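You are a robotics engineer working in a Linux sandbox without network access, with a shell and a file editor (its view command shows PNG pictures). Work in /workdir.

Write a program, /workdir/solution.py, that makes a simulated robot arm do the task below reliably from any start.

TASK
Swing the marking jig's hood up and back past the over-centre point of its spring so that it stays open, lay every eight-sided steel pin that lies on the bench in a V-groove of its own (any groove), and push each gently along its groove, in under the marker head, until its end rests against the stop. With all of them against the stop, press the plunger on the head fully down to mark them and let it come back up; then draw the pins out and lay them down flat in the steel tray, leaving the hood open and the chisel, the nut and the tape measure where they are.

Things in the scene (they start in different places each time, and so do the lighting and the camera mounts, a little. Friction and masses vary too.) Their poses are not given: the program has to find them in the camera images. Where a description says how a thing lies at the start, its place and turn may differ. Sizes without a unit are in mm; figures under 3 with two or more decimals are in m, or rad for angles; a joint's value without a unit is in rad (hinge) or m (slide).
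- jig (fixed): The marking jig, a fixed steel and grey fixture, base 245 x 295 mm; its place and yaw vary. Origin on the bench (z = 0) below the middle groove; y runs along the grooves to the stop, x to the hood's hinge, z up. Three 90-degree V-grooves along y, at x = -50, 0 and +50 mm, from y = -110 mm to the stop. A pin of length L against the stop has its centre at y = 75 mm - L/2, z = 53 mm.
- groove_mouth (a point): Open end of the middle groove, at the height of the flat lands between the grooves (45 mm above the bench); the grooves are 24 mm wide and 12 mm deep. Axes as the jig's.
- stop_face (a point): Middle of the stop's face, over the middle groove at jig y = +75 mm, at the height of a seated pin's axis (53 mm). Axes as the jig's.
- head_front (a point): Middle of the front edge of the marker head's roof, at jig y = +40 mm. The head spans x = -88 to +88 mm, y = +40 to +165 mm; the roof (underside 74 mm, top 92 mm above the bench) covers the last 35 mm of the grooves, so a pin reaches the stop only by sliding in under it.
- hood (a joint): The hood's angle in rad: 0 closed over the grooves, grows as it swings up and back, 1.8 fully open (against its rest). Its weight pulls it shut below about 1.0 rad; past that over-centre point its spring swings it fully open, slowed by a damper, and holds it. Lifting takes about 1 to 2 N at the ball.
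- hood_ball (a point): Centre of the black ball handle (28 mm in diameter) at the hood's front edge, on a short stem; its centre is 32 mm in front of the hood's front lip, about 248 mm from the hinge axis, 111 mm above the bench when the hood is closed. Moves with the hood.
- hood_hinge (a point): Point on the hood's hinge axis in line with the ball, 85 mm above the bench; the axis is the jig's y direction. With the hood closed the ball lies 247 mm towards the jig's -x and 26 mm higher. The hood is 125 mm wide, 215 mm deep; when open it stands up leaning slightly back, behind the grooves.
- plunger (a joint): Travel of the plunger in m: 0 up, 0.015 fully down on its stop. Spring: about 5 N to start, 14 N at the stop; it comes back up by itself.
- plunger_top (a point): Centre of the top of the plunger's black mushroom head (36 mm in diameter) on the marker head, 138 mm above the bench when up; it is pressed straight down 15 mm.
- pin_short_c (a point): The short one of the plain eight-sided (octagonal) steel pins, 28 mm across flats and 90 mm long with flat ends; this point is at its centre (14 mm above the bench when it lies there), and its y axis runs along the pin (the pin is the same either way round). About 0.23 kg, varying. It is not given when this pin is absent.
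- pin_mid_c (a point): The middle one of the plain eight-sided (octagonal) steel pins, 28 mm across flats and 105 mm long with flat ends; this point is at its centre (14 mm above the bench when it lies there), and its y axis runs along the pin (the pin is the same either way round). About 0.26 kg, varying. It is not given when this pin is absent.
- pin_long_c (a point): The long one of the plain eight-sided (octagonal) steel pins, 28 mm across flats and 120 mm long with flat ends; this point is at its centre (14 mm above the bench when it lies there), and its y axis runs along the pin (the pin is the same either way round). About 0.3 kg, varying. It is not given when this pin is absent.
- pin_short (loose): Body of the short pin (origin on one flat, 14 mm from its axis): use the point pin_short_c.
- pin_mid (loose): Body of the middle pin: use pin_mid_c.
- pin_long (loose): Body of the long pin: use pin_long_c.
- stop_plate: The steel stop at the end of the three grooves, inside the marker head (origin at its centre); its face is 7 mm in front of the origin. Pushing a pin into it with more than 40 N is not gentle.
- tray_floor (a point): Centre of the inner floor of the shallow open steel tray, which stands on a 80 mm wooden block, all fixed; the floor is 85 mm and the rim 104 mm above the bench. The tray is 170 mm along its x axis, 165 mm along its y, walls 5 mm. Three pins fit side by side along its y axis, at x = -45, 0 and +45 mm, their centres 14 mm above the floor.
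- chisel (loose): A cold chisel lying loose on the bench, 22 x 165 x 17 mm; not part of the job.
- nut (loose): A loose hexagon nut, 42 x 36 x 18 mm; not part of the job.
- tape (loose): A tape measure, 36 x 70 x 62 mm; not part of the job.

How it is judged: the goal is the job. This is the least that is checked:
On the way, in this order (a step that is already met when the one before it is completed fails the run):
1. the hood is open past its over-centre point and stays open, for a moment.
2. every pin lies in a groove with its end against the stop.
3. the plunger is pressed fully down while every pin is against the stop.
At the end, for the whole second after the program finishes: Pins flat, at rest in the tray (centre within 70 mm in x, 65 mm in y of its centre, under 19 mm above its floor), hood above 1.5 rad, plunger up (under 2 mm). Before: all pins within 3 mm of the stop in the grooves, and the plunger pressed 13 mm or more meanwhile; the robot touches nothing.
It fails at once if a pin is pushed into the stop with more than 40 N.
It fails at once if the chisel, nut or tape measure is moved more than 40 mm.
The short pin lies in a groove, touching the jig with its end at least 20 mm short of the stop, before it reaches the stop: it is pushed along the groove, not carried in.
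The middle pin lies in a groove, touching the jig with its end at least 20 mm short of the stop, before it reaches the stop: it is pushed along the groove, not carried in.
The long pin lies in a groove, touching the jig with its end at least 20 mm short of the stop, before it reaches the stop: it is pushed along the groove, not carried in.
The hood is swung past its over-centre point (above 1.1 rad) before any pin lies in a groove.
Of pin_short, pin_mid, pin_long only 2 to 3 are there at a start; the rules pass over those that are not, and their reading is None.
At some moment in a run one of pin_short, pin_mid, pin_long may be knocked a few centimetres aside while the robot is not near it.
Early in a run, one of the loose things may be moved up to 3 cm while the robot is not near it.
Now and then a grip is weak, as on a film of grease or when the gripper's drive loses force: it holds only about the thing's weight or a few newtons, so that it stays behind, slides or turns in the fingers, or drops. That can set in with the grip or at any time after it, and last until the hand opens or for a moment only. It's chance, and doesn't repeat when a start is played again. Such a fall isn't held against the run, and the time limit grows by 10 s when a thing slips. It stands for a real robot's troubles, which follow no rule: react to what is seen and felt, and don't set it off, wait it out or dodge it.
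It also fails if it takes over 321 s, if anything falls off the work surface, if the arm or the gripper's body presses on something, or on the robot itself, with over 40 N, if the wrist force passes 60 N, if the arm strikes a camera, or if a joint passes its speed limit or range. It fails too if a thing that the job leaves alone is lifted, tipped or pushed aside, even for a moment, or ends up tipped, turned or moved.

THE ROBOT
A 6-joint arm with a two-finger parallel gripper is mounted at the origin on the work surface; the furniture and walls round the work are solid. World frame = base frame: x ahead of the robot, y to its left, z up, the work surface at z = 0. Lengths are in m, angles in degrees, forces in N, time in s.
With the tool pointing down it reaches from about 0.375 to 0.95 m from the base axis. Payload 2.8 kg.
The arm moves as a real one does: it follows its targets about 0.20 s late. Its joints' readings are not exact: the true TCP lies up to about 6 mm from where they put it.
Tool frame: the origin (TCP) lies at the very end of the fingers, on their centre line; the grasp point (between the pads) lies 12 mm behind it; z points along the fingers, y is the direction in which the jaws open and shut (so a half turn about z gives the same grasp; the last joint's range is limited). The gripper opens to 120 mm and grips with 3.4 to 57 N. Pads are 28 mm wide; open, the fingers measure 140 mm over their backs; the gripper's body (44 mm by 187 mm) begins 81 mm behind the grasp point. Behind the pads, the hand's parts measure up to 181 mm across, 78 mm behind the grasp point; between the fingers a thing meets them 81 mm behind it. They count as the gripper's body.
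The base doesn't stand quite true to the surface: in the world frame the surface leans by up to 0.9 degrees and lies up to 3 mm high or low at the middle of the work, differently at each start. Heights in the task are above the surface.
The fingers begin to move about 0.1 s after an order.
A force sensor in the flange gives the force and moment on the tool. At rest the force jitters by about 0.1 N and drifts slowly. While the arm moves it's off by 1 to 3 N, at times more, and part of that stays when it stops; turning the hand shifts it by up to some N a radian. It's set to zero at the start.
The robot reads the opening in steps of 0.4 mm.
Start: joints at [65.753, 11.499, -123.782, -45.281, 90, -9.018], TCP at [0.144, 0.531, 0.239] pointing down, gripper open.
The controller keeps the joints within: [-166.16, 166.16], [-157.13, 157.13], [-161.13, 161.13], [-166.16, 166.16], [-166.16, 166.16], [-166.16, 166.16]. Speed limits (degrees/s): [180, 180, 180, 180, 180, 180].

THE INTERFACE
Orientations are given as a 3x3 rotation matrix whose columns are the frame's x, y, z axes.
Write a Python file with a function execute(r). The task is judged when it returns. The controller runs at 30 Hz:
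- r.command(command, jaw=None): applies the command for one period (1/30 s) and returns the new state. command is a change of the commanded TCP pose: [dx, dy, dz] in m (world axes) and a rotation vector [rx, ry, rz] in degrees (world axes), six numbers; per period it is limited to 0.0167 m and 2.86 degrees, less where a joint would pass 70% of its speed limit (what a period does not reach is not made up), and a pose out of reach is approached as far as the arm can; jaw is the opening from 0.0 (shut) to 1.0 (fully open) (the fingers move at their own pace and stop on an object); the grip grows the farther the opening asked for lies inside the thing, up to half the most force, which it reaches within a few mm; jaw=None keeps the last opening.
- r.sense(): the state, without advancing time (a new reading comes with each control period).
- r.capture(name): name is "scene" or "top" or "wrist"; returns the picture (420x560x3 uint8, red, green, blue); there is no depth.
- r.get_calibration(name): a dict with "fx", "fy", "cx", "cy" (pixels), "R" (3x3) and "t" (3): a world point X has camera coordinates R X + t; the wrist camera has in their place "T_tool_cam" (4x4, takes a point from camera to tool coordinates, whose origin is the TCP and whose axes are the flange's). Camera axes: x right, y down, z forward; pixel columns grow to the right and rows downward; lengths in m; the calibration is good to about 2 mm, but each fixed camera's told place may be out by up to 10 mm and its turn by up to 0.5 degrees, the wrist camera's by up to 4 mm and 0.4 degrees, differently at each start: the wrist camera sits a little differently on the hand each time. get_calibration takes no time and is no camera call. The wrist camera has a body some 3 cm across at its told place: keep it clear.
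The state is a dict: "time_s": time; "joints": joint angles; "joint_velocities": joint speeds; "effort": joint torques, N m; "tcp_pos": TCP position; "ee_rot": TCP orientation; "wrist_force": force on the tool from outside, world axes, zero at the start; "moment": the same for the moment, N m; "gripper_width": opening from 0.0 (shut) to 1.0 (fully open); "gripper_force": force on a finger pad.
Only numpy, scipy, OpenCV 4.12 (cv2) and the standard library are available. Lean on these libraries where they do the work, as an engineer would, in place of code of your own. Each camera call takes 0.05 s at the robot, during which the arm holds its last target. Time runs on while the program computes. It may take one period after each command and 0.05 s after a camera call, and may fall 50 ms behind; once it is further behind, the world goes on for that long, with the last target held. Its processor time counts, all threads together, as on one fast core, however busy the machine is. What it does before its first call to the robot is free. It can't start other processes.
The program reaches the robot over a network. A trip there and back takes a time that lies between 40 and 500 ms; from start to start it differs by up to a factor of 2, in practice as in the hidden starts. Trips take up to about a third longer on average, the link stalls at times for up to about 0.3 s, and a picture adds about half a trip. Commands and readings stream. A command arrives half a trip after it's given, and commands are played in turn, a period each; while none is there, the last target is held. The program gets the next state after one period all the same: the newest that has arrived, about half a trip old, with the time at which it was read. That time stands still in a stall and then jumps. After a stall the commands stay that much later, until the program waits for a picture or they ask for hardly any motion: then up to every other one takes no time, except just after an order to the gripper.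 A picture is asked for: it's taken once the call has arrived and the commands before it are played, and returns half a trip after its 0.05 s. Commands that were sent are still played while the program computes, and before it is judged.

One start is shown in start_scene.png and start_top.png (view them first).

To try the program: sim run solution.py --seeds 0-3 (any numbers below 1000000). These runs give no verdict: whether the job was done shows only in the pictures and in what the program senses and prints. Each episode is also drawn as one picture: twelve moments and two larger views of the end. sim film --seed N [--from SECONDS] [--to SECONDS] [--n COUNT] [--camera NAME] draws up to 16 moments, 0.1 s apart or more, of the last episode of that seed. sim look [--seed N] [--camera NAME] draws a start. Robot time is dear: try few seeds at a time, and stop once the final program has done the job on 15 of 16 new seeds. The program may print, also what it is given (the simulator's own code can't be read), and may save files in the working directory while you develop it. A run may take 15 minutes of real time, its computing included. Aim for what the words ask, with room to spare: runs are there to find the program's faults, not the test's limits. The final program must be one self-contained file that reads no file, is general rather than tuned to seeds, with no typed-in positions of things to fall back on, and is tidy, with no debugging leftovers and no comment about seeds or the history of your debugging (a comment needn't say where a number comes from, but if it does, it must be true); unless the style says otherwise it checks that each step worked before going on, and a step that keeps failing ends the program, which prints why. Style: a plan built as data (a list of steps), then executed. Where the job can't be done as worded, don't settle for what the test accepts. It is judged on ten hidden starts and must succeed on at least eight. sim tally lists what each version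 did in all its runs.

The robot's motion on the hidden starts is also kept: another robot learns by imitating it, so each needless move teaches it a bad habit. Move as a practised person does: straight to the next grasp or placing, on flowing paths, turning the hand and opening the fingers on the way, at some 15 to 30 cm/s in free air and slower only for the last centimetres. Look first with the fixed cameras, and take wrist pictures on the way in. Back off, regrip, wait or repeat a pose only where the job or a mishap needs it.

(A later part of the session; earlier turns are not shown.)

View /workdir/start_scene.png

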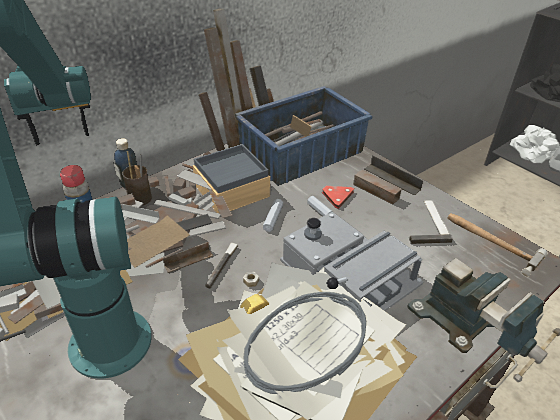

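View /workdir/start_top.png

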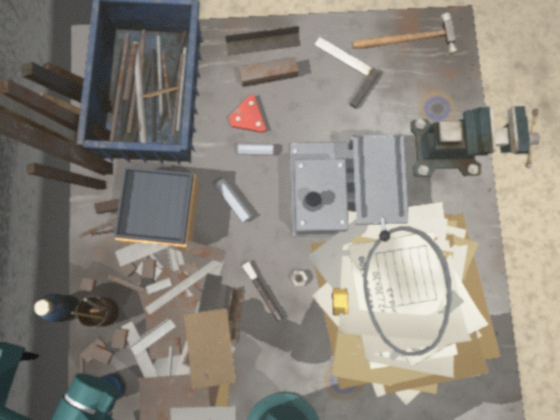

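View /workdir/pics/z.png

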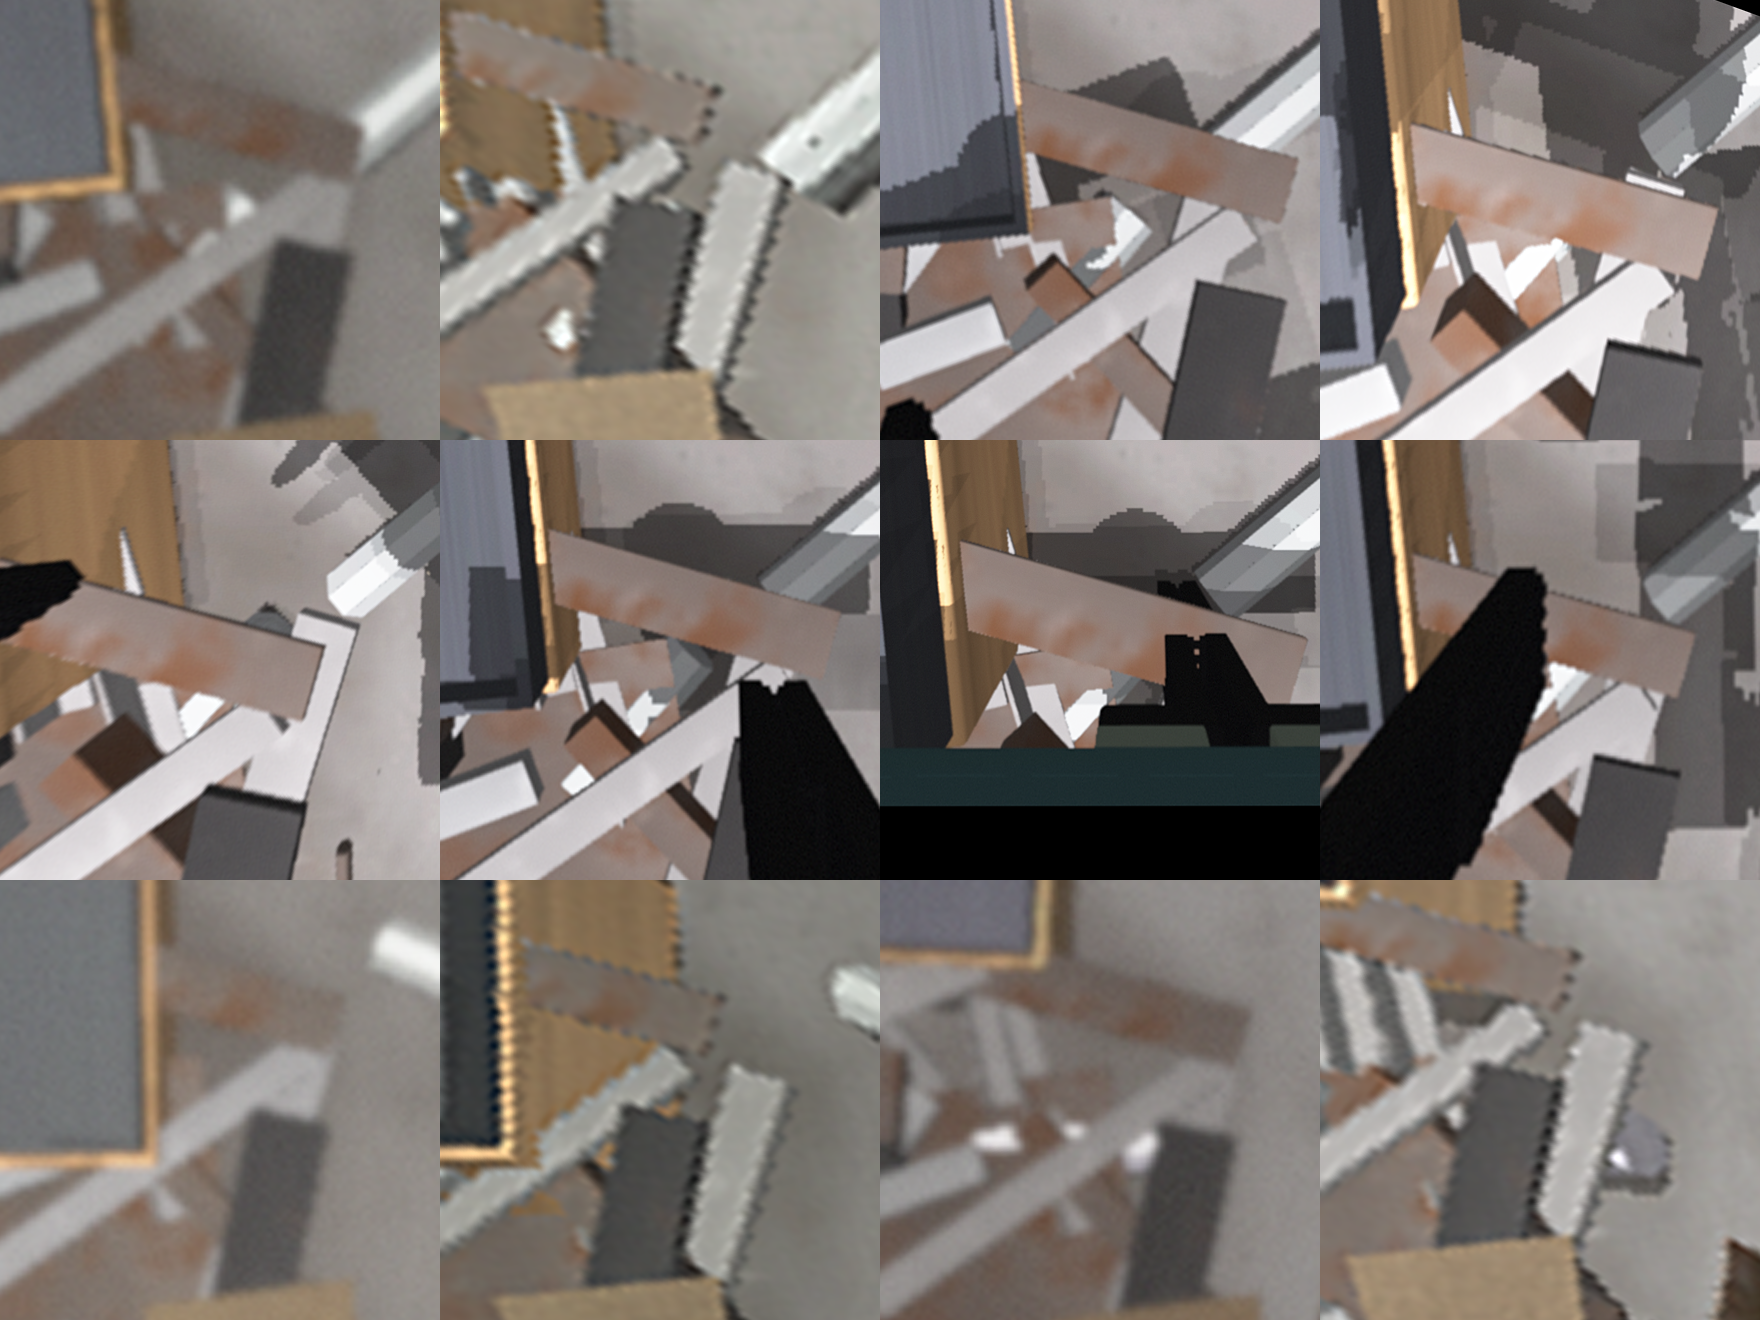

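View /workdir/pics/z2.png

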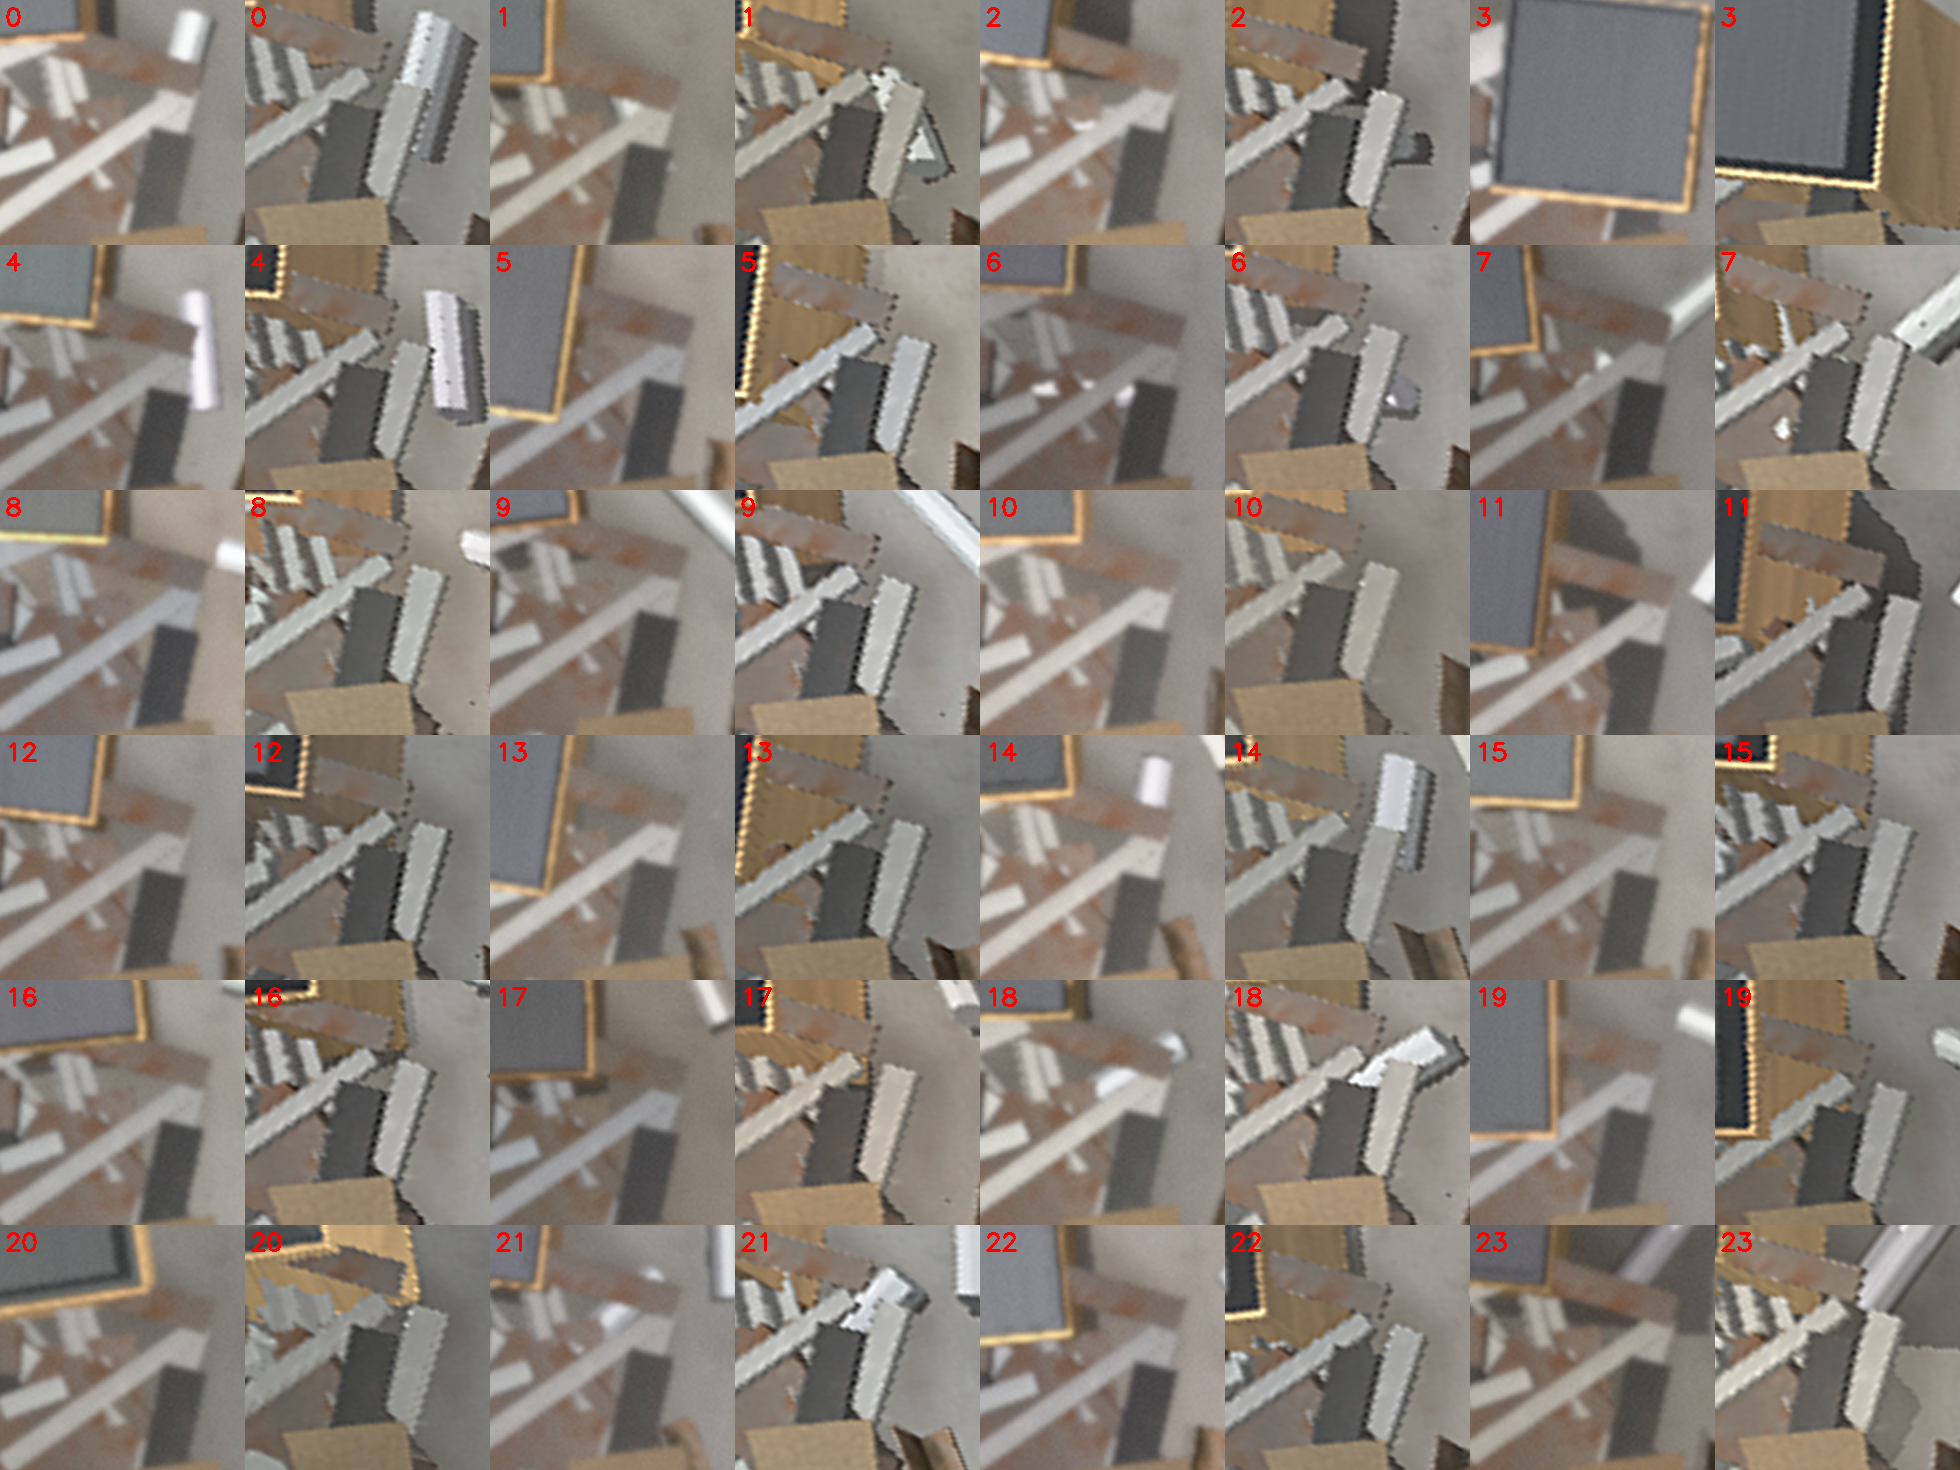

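```bash
cd /workdir; sim run dev/cap.py --seeds 24-55 > dev/cap.log; python3 - <<'E'
import re,os
t=open('/workdir/dev/cap.log').read()
for s,f in re.findall(r'seed (\d+):.*?(/workdir/data/\S+)',t,re.S): os.rename(f,'/workdir/data/s%s.pkl'%s)
E
cd dev; python3 - <<'E'
from util import *
ims=[];im2=[]
for i in range(24,56):
    d=load(i)
    for n in ('top','scene'):
        im=ortho(d[n],d['c'+n],.28,.5,.1,.32,.026,.0009); cv2.putText(im,str(i),(5,25),0,.8,(255,0,0),2); ims.append(im)
    im=ortho(d['top'],d['ctop'],.25,.8,-.15,.4,.026,.0022); cv2.putText(im,str(i),(5,25),0,.8,(255,0,0),2); im2.append(im)
save('z2',grid(ims,8));save('z',grid(im2,8))
E
```

View /workdir/pics/z.png

View /workdir/pics/z2.png

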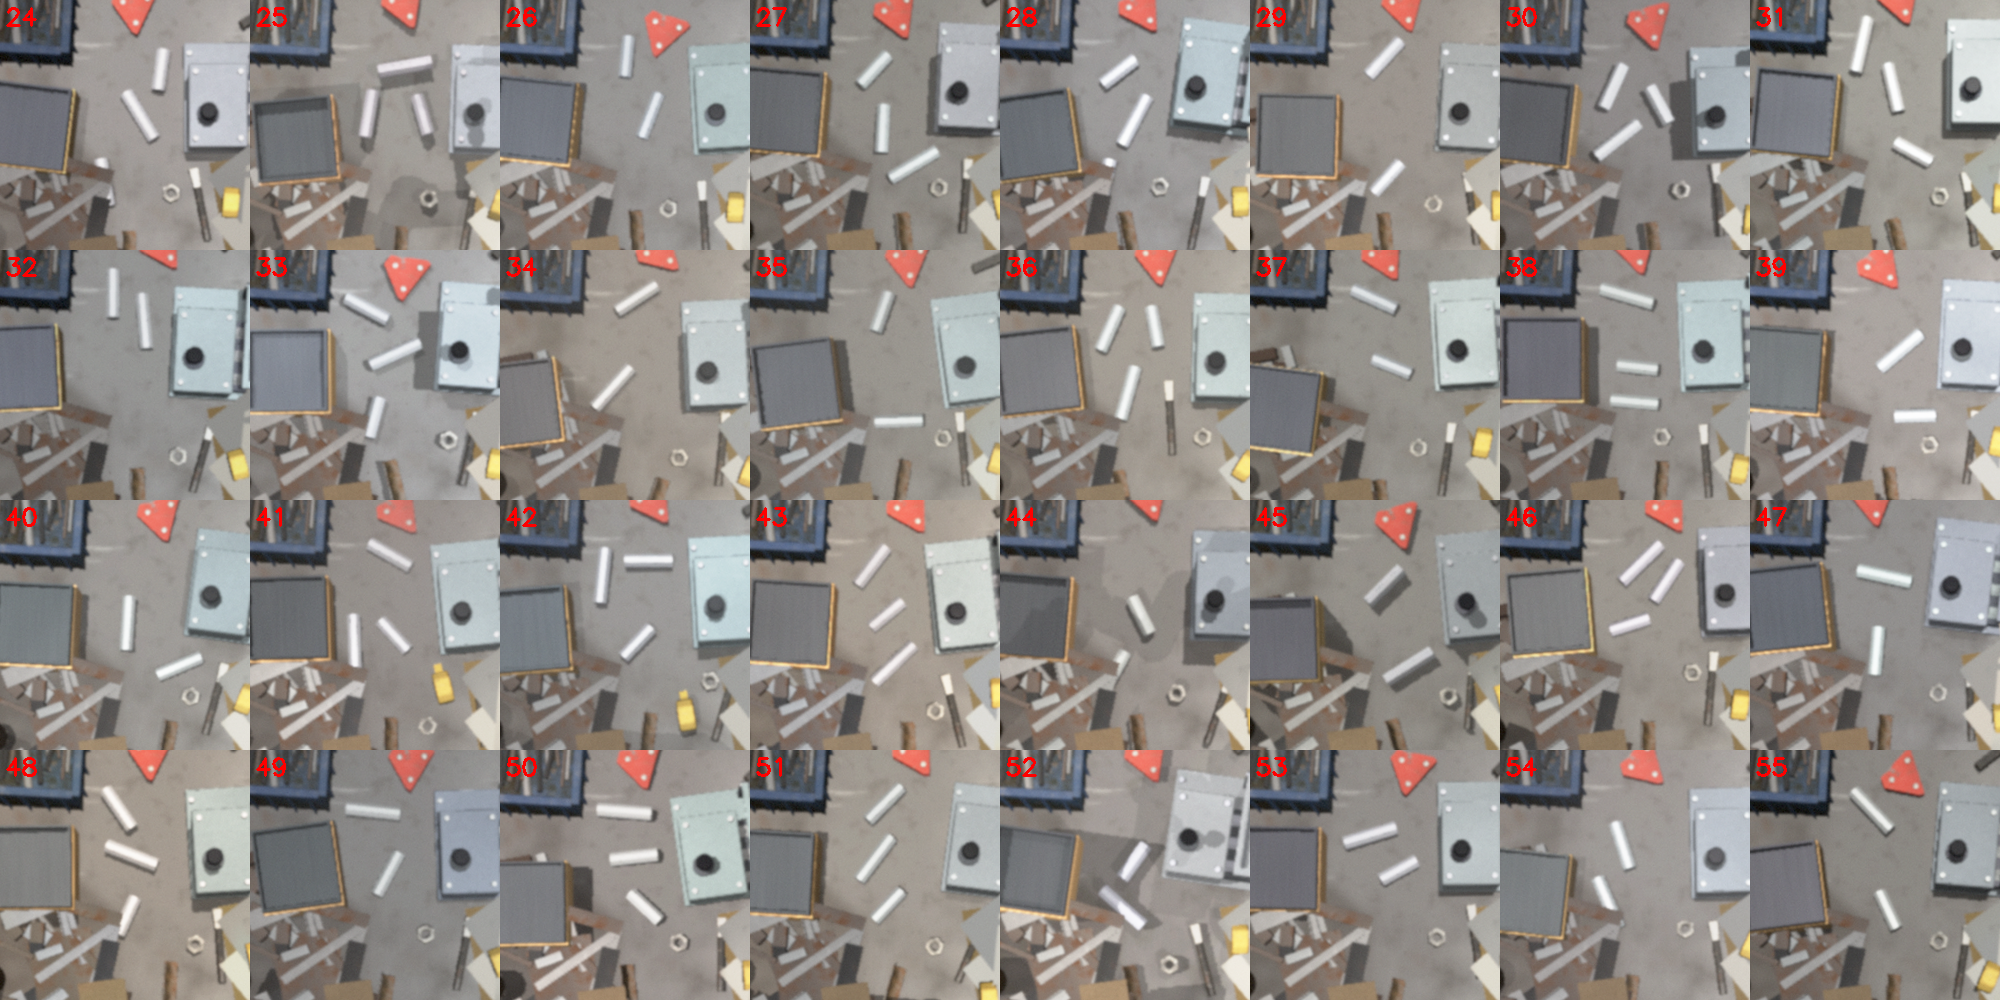

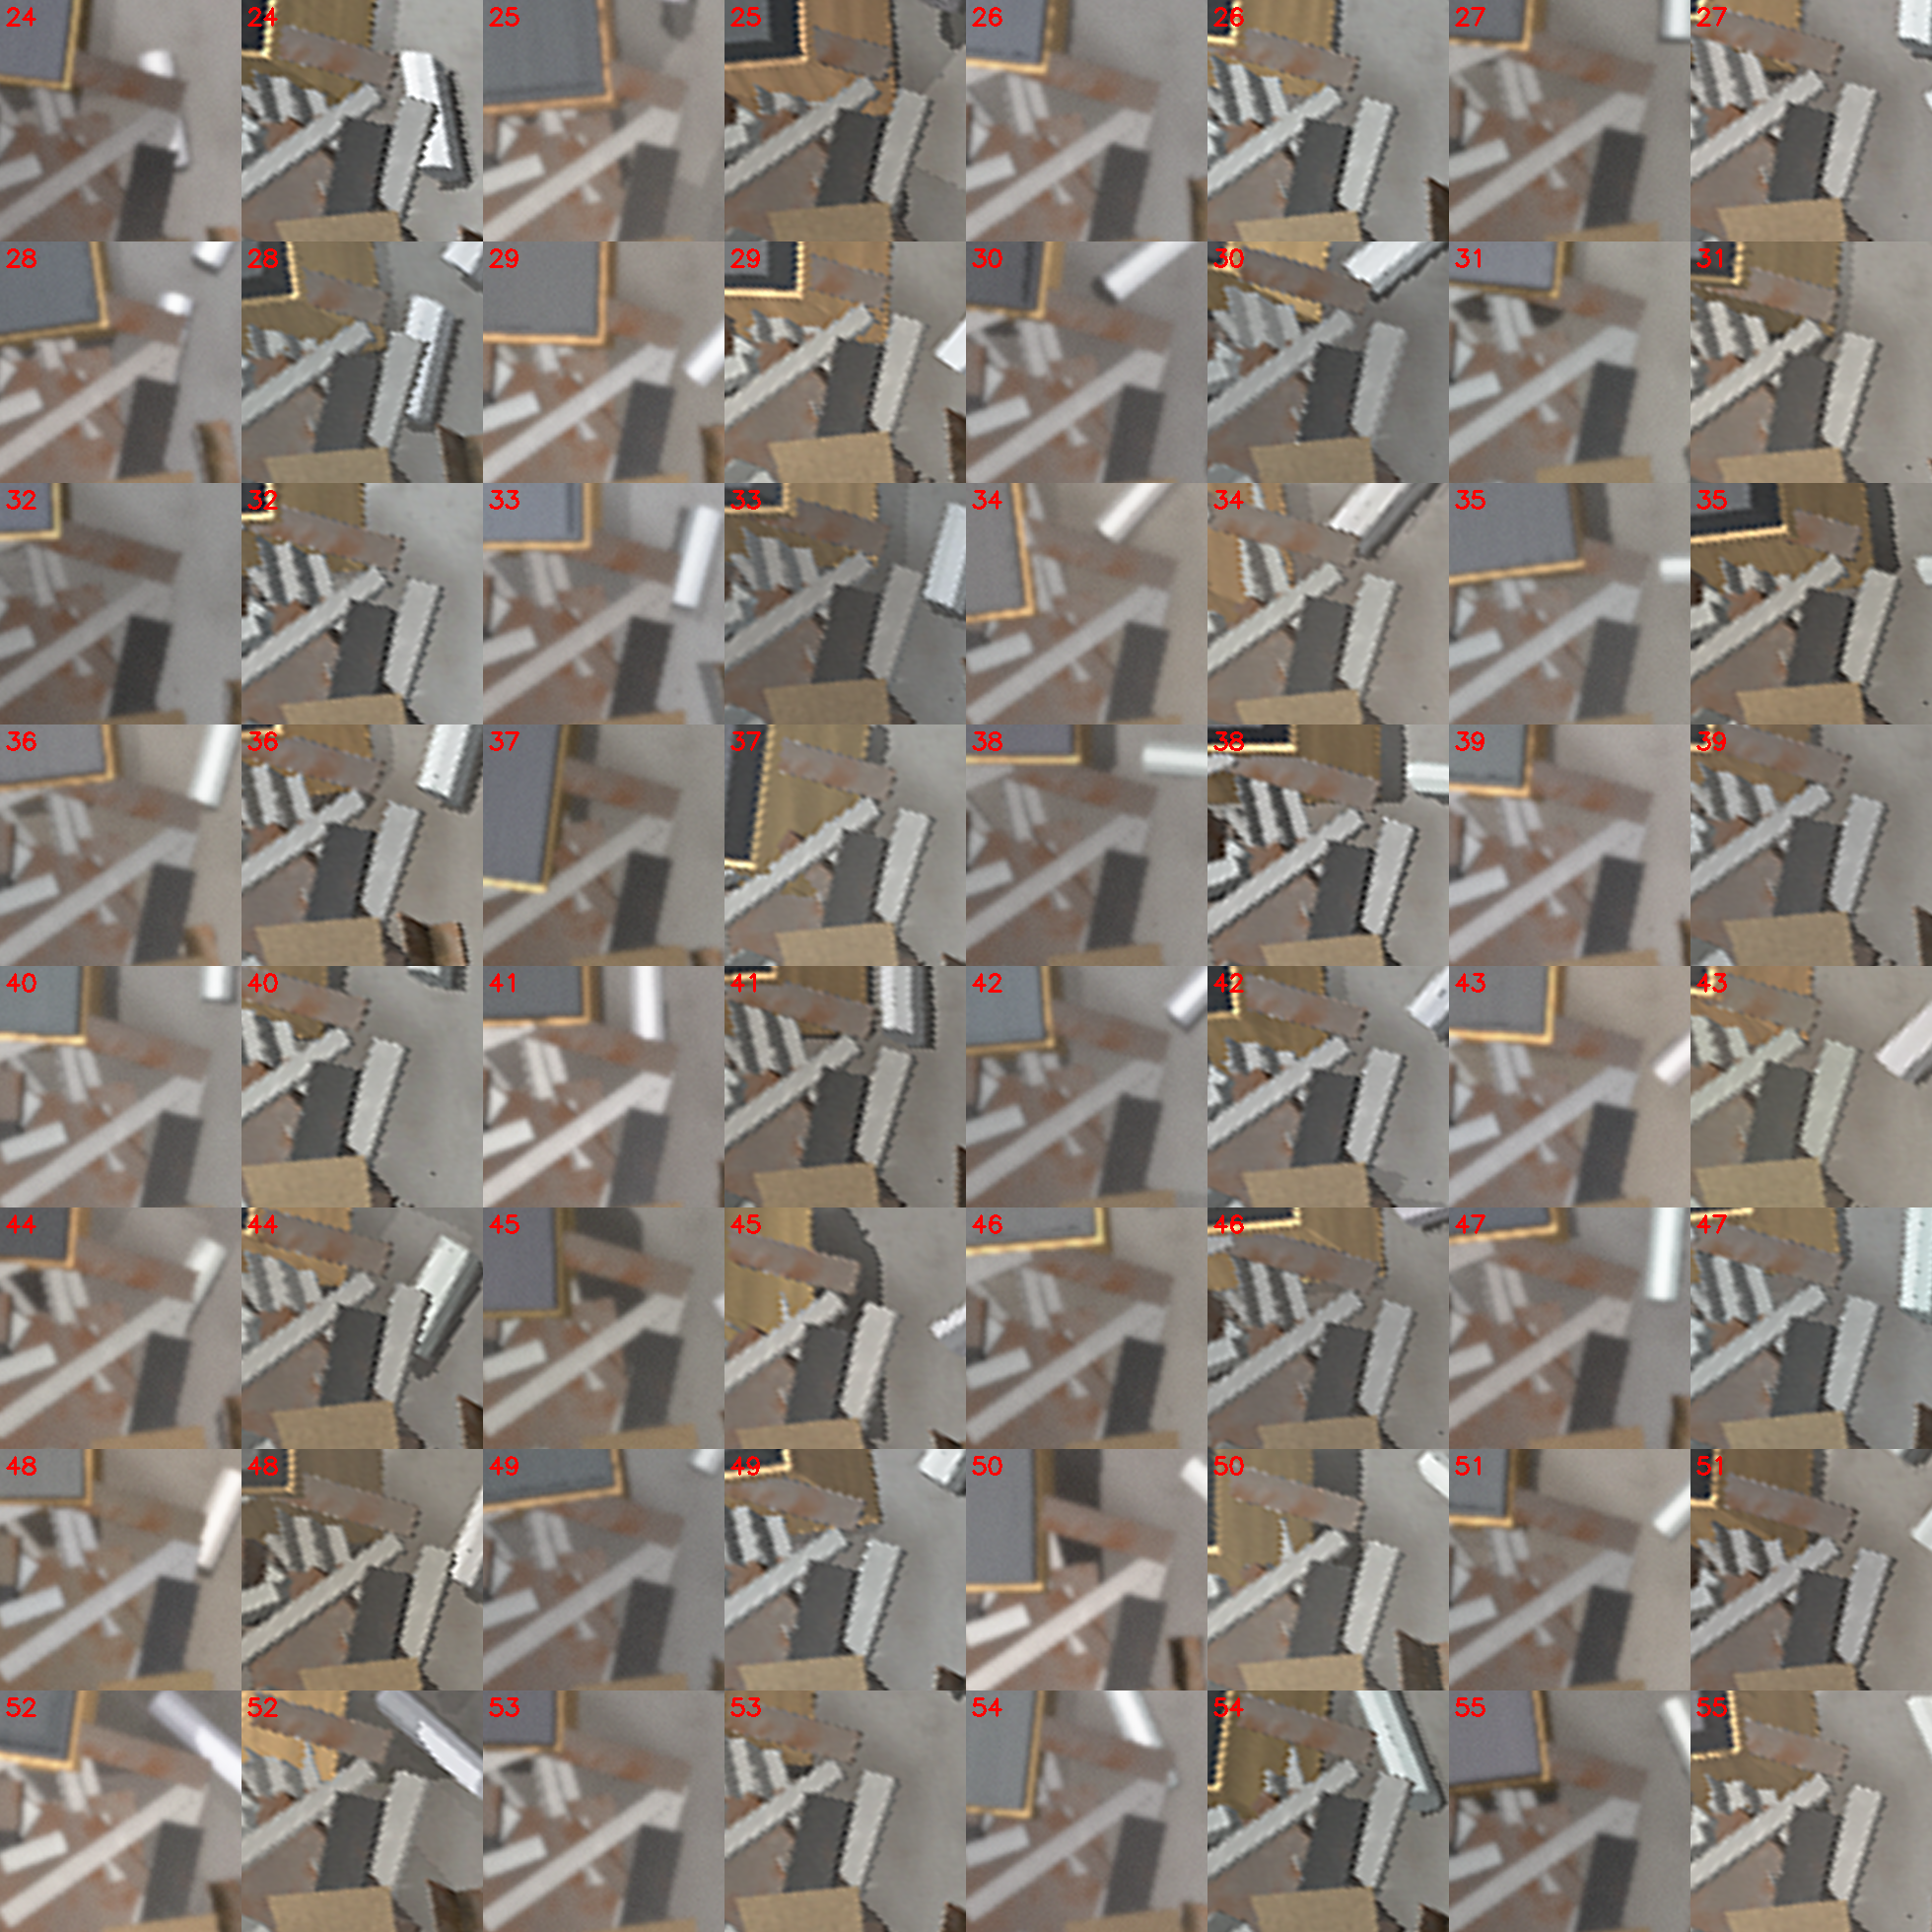

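```bash
cd /workdir; cat dev/xlib.py > dev/x5.py; cat >> dev/x5.py <<'E'
def execute(r):
    a=A(r); a.pic('top',0); a.pic('scene',0); a.pic(w=0)
    T=np.array([0.385,0.185,0.014]); a.move([.34,.22,.15],down(0),v=.3); a.pic(w=.4)
    for az,el,d,pitch in ((-12,66,.31,-50),(-40,66,.30,-50),(-75,68,.30,-50)):
        R=down(az,pitch); h=np.array([np.cos(np.radians(az)),np.sin(np.radians(az)),0])
        cam=T+d*(h*np.sin(np.radians(el))+np.array([0,0,1])*np.cos(np.radians(el)))
        p=cam-R@[.078,-.025,-.162]; p[2]=max(p[2],.105 if az>-30 else .125)
        a.move(p,R,v=.25); a.pic(w=.4)
    a.move([.5,-.16,.22],down(0),v=.25,jaw=.45); a.pic(w=.4)
    fn='x5_%d'%(time.time()*100); a.dump(fn); print(fn)
E
sim run dev/x5.py --seeds 7,2,6,1,24,22,5 | tee dev/cap.log | grep -v drawn; python3 - <<'E'
import re,os
t=open('/workdir/dev/cap.log').read()
for s,f in re.findall(r'seed (\d+): ran.*?(x5_\d+)',t,re.S): os.rename('/workdir/data/'+f+'.pkl','/workdir/data/v%s.pkl'%s)
E
cd dev; python3 - <<'E'
from util import *
ims=[]
for s in (7,2,6,1,24,22):
    log,pics=pickle.load(open('../data/v%d.pkl'%s,'rb')); ims+=[cv2.resize(p[1][90:370,130:450],None,fx=1.4,fy=1.4) for p in pics[3:7]]
save('z',grid(ims,4))
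E
```

View /workdir/pics/z.png

```text
seed 7: ran (12.15 s)
  peaks (forces smoothed over 0.04 s; joint_speed as a share of its limit): {'wrist_N': 1.58, 'joint_speed': 0.61}
  printed:
    x5_179921662769
seed 2: ran (11.46 s)
  peaks (forces smoothed over 0.04 s; joint_speed as a share of its limit): {'wrist_N': 1.56, 'joint_speed': 0.61}
  printed:
    x5_179921661719
seed 6: ran (11.66 s)
  peaks (forces smoothed over 0.04 s; joint_speed as a share of its limit): {'wrist_N': 1.82, 'joint_speed': 0.61}
  printed:
    x5_179921662351
seed 1: ran (12.2 s)
  peaks (forces smoothed over 0.04 s; joint_speed as a share of its limit): {'wrist_N': 1.78, 'joint_speed': 0.61}
  printed:
    x5_179921662107
seed 24: ran (12.29 s)
  peaks (forces smoothed over 0.04 s; joint_speed as a share of its limit): {'wrist_N': 1.6, 'joint_speed': 0.61}
  printed:
    x5_179921666138
seed 22: ran (11.89 s)
  peaks (forces smoothed over 0.04 s; joint_speed as a share of its limit): {'wrist_N': 1.86, 'joint_speed': 0.61}
  printed:
    x5_179921666786
seed 5: ran (11.56 s)
  peaks (forces smoothed over 0.04 s; joint_speed as a share of its limit): {'wrist_N': 2.33, 'joint_speed': 0.61}
  printed:
    x5_179921666178
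7 run
```

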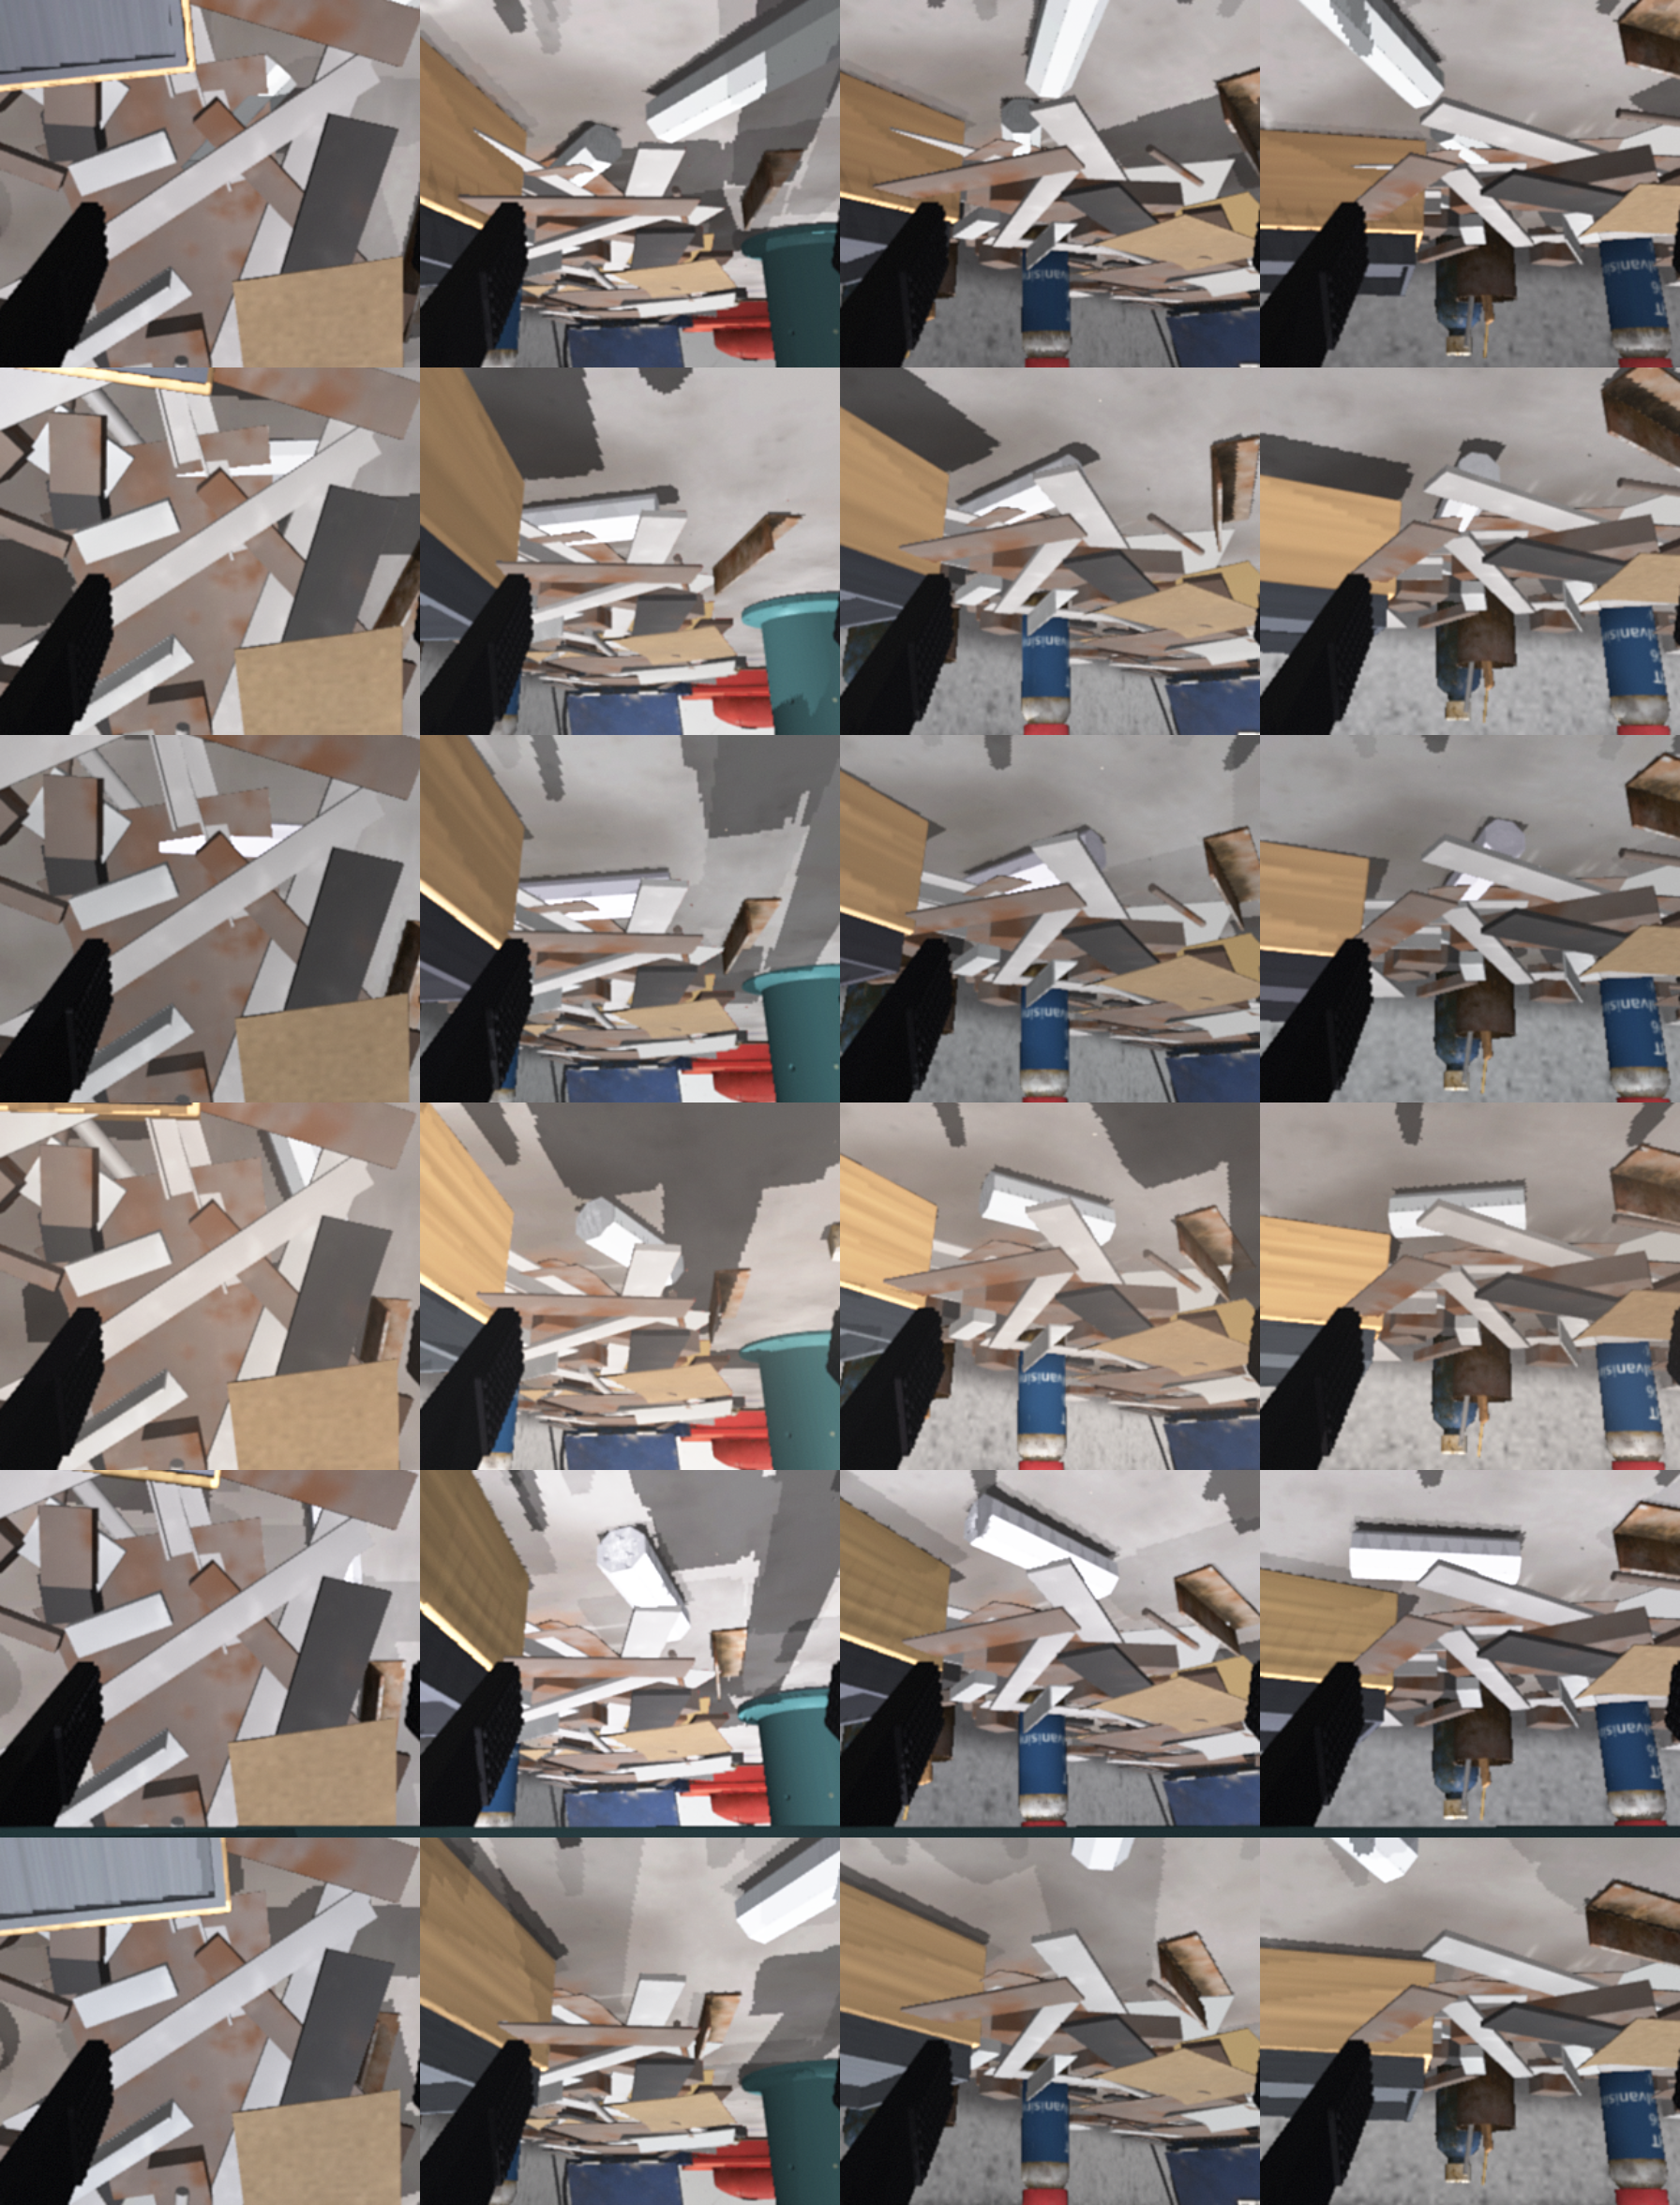

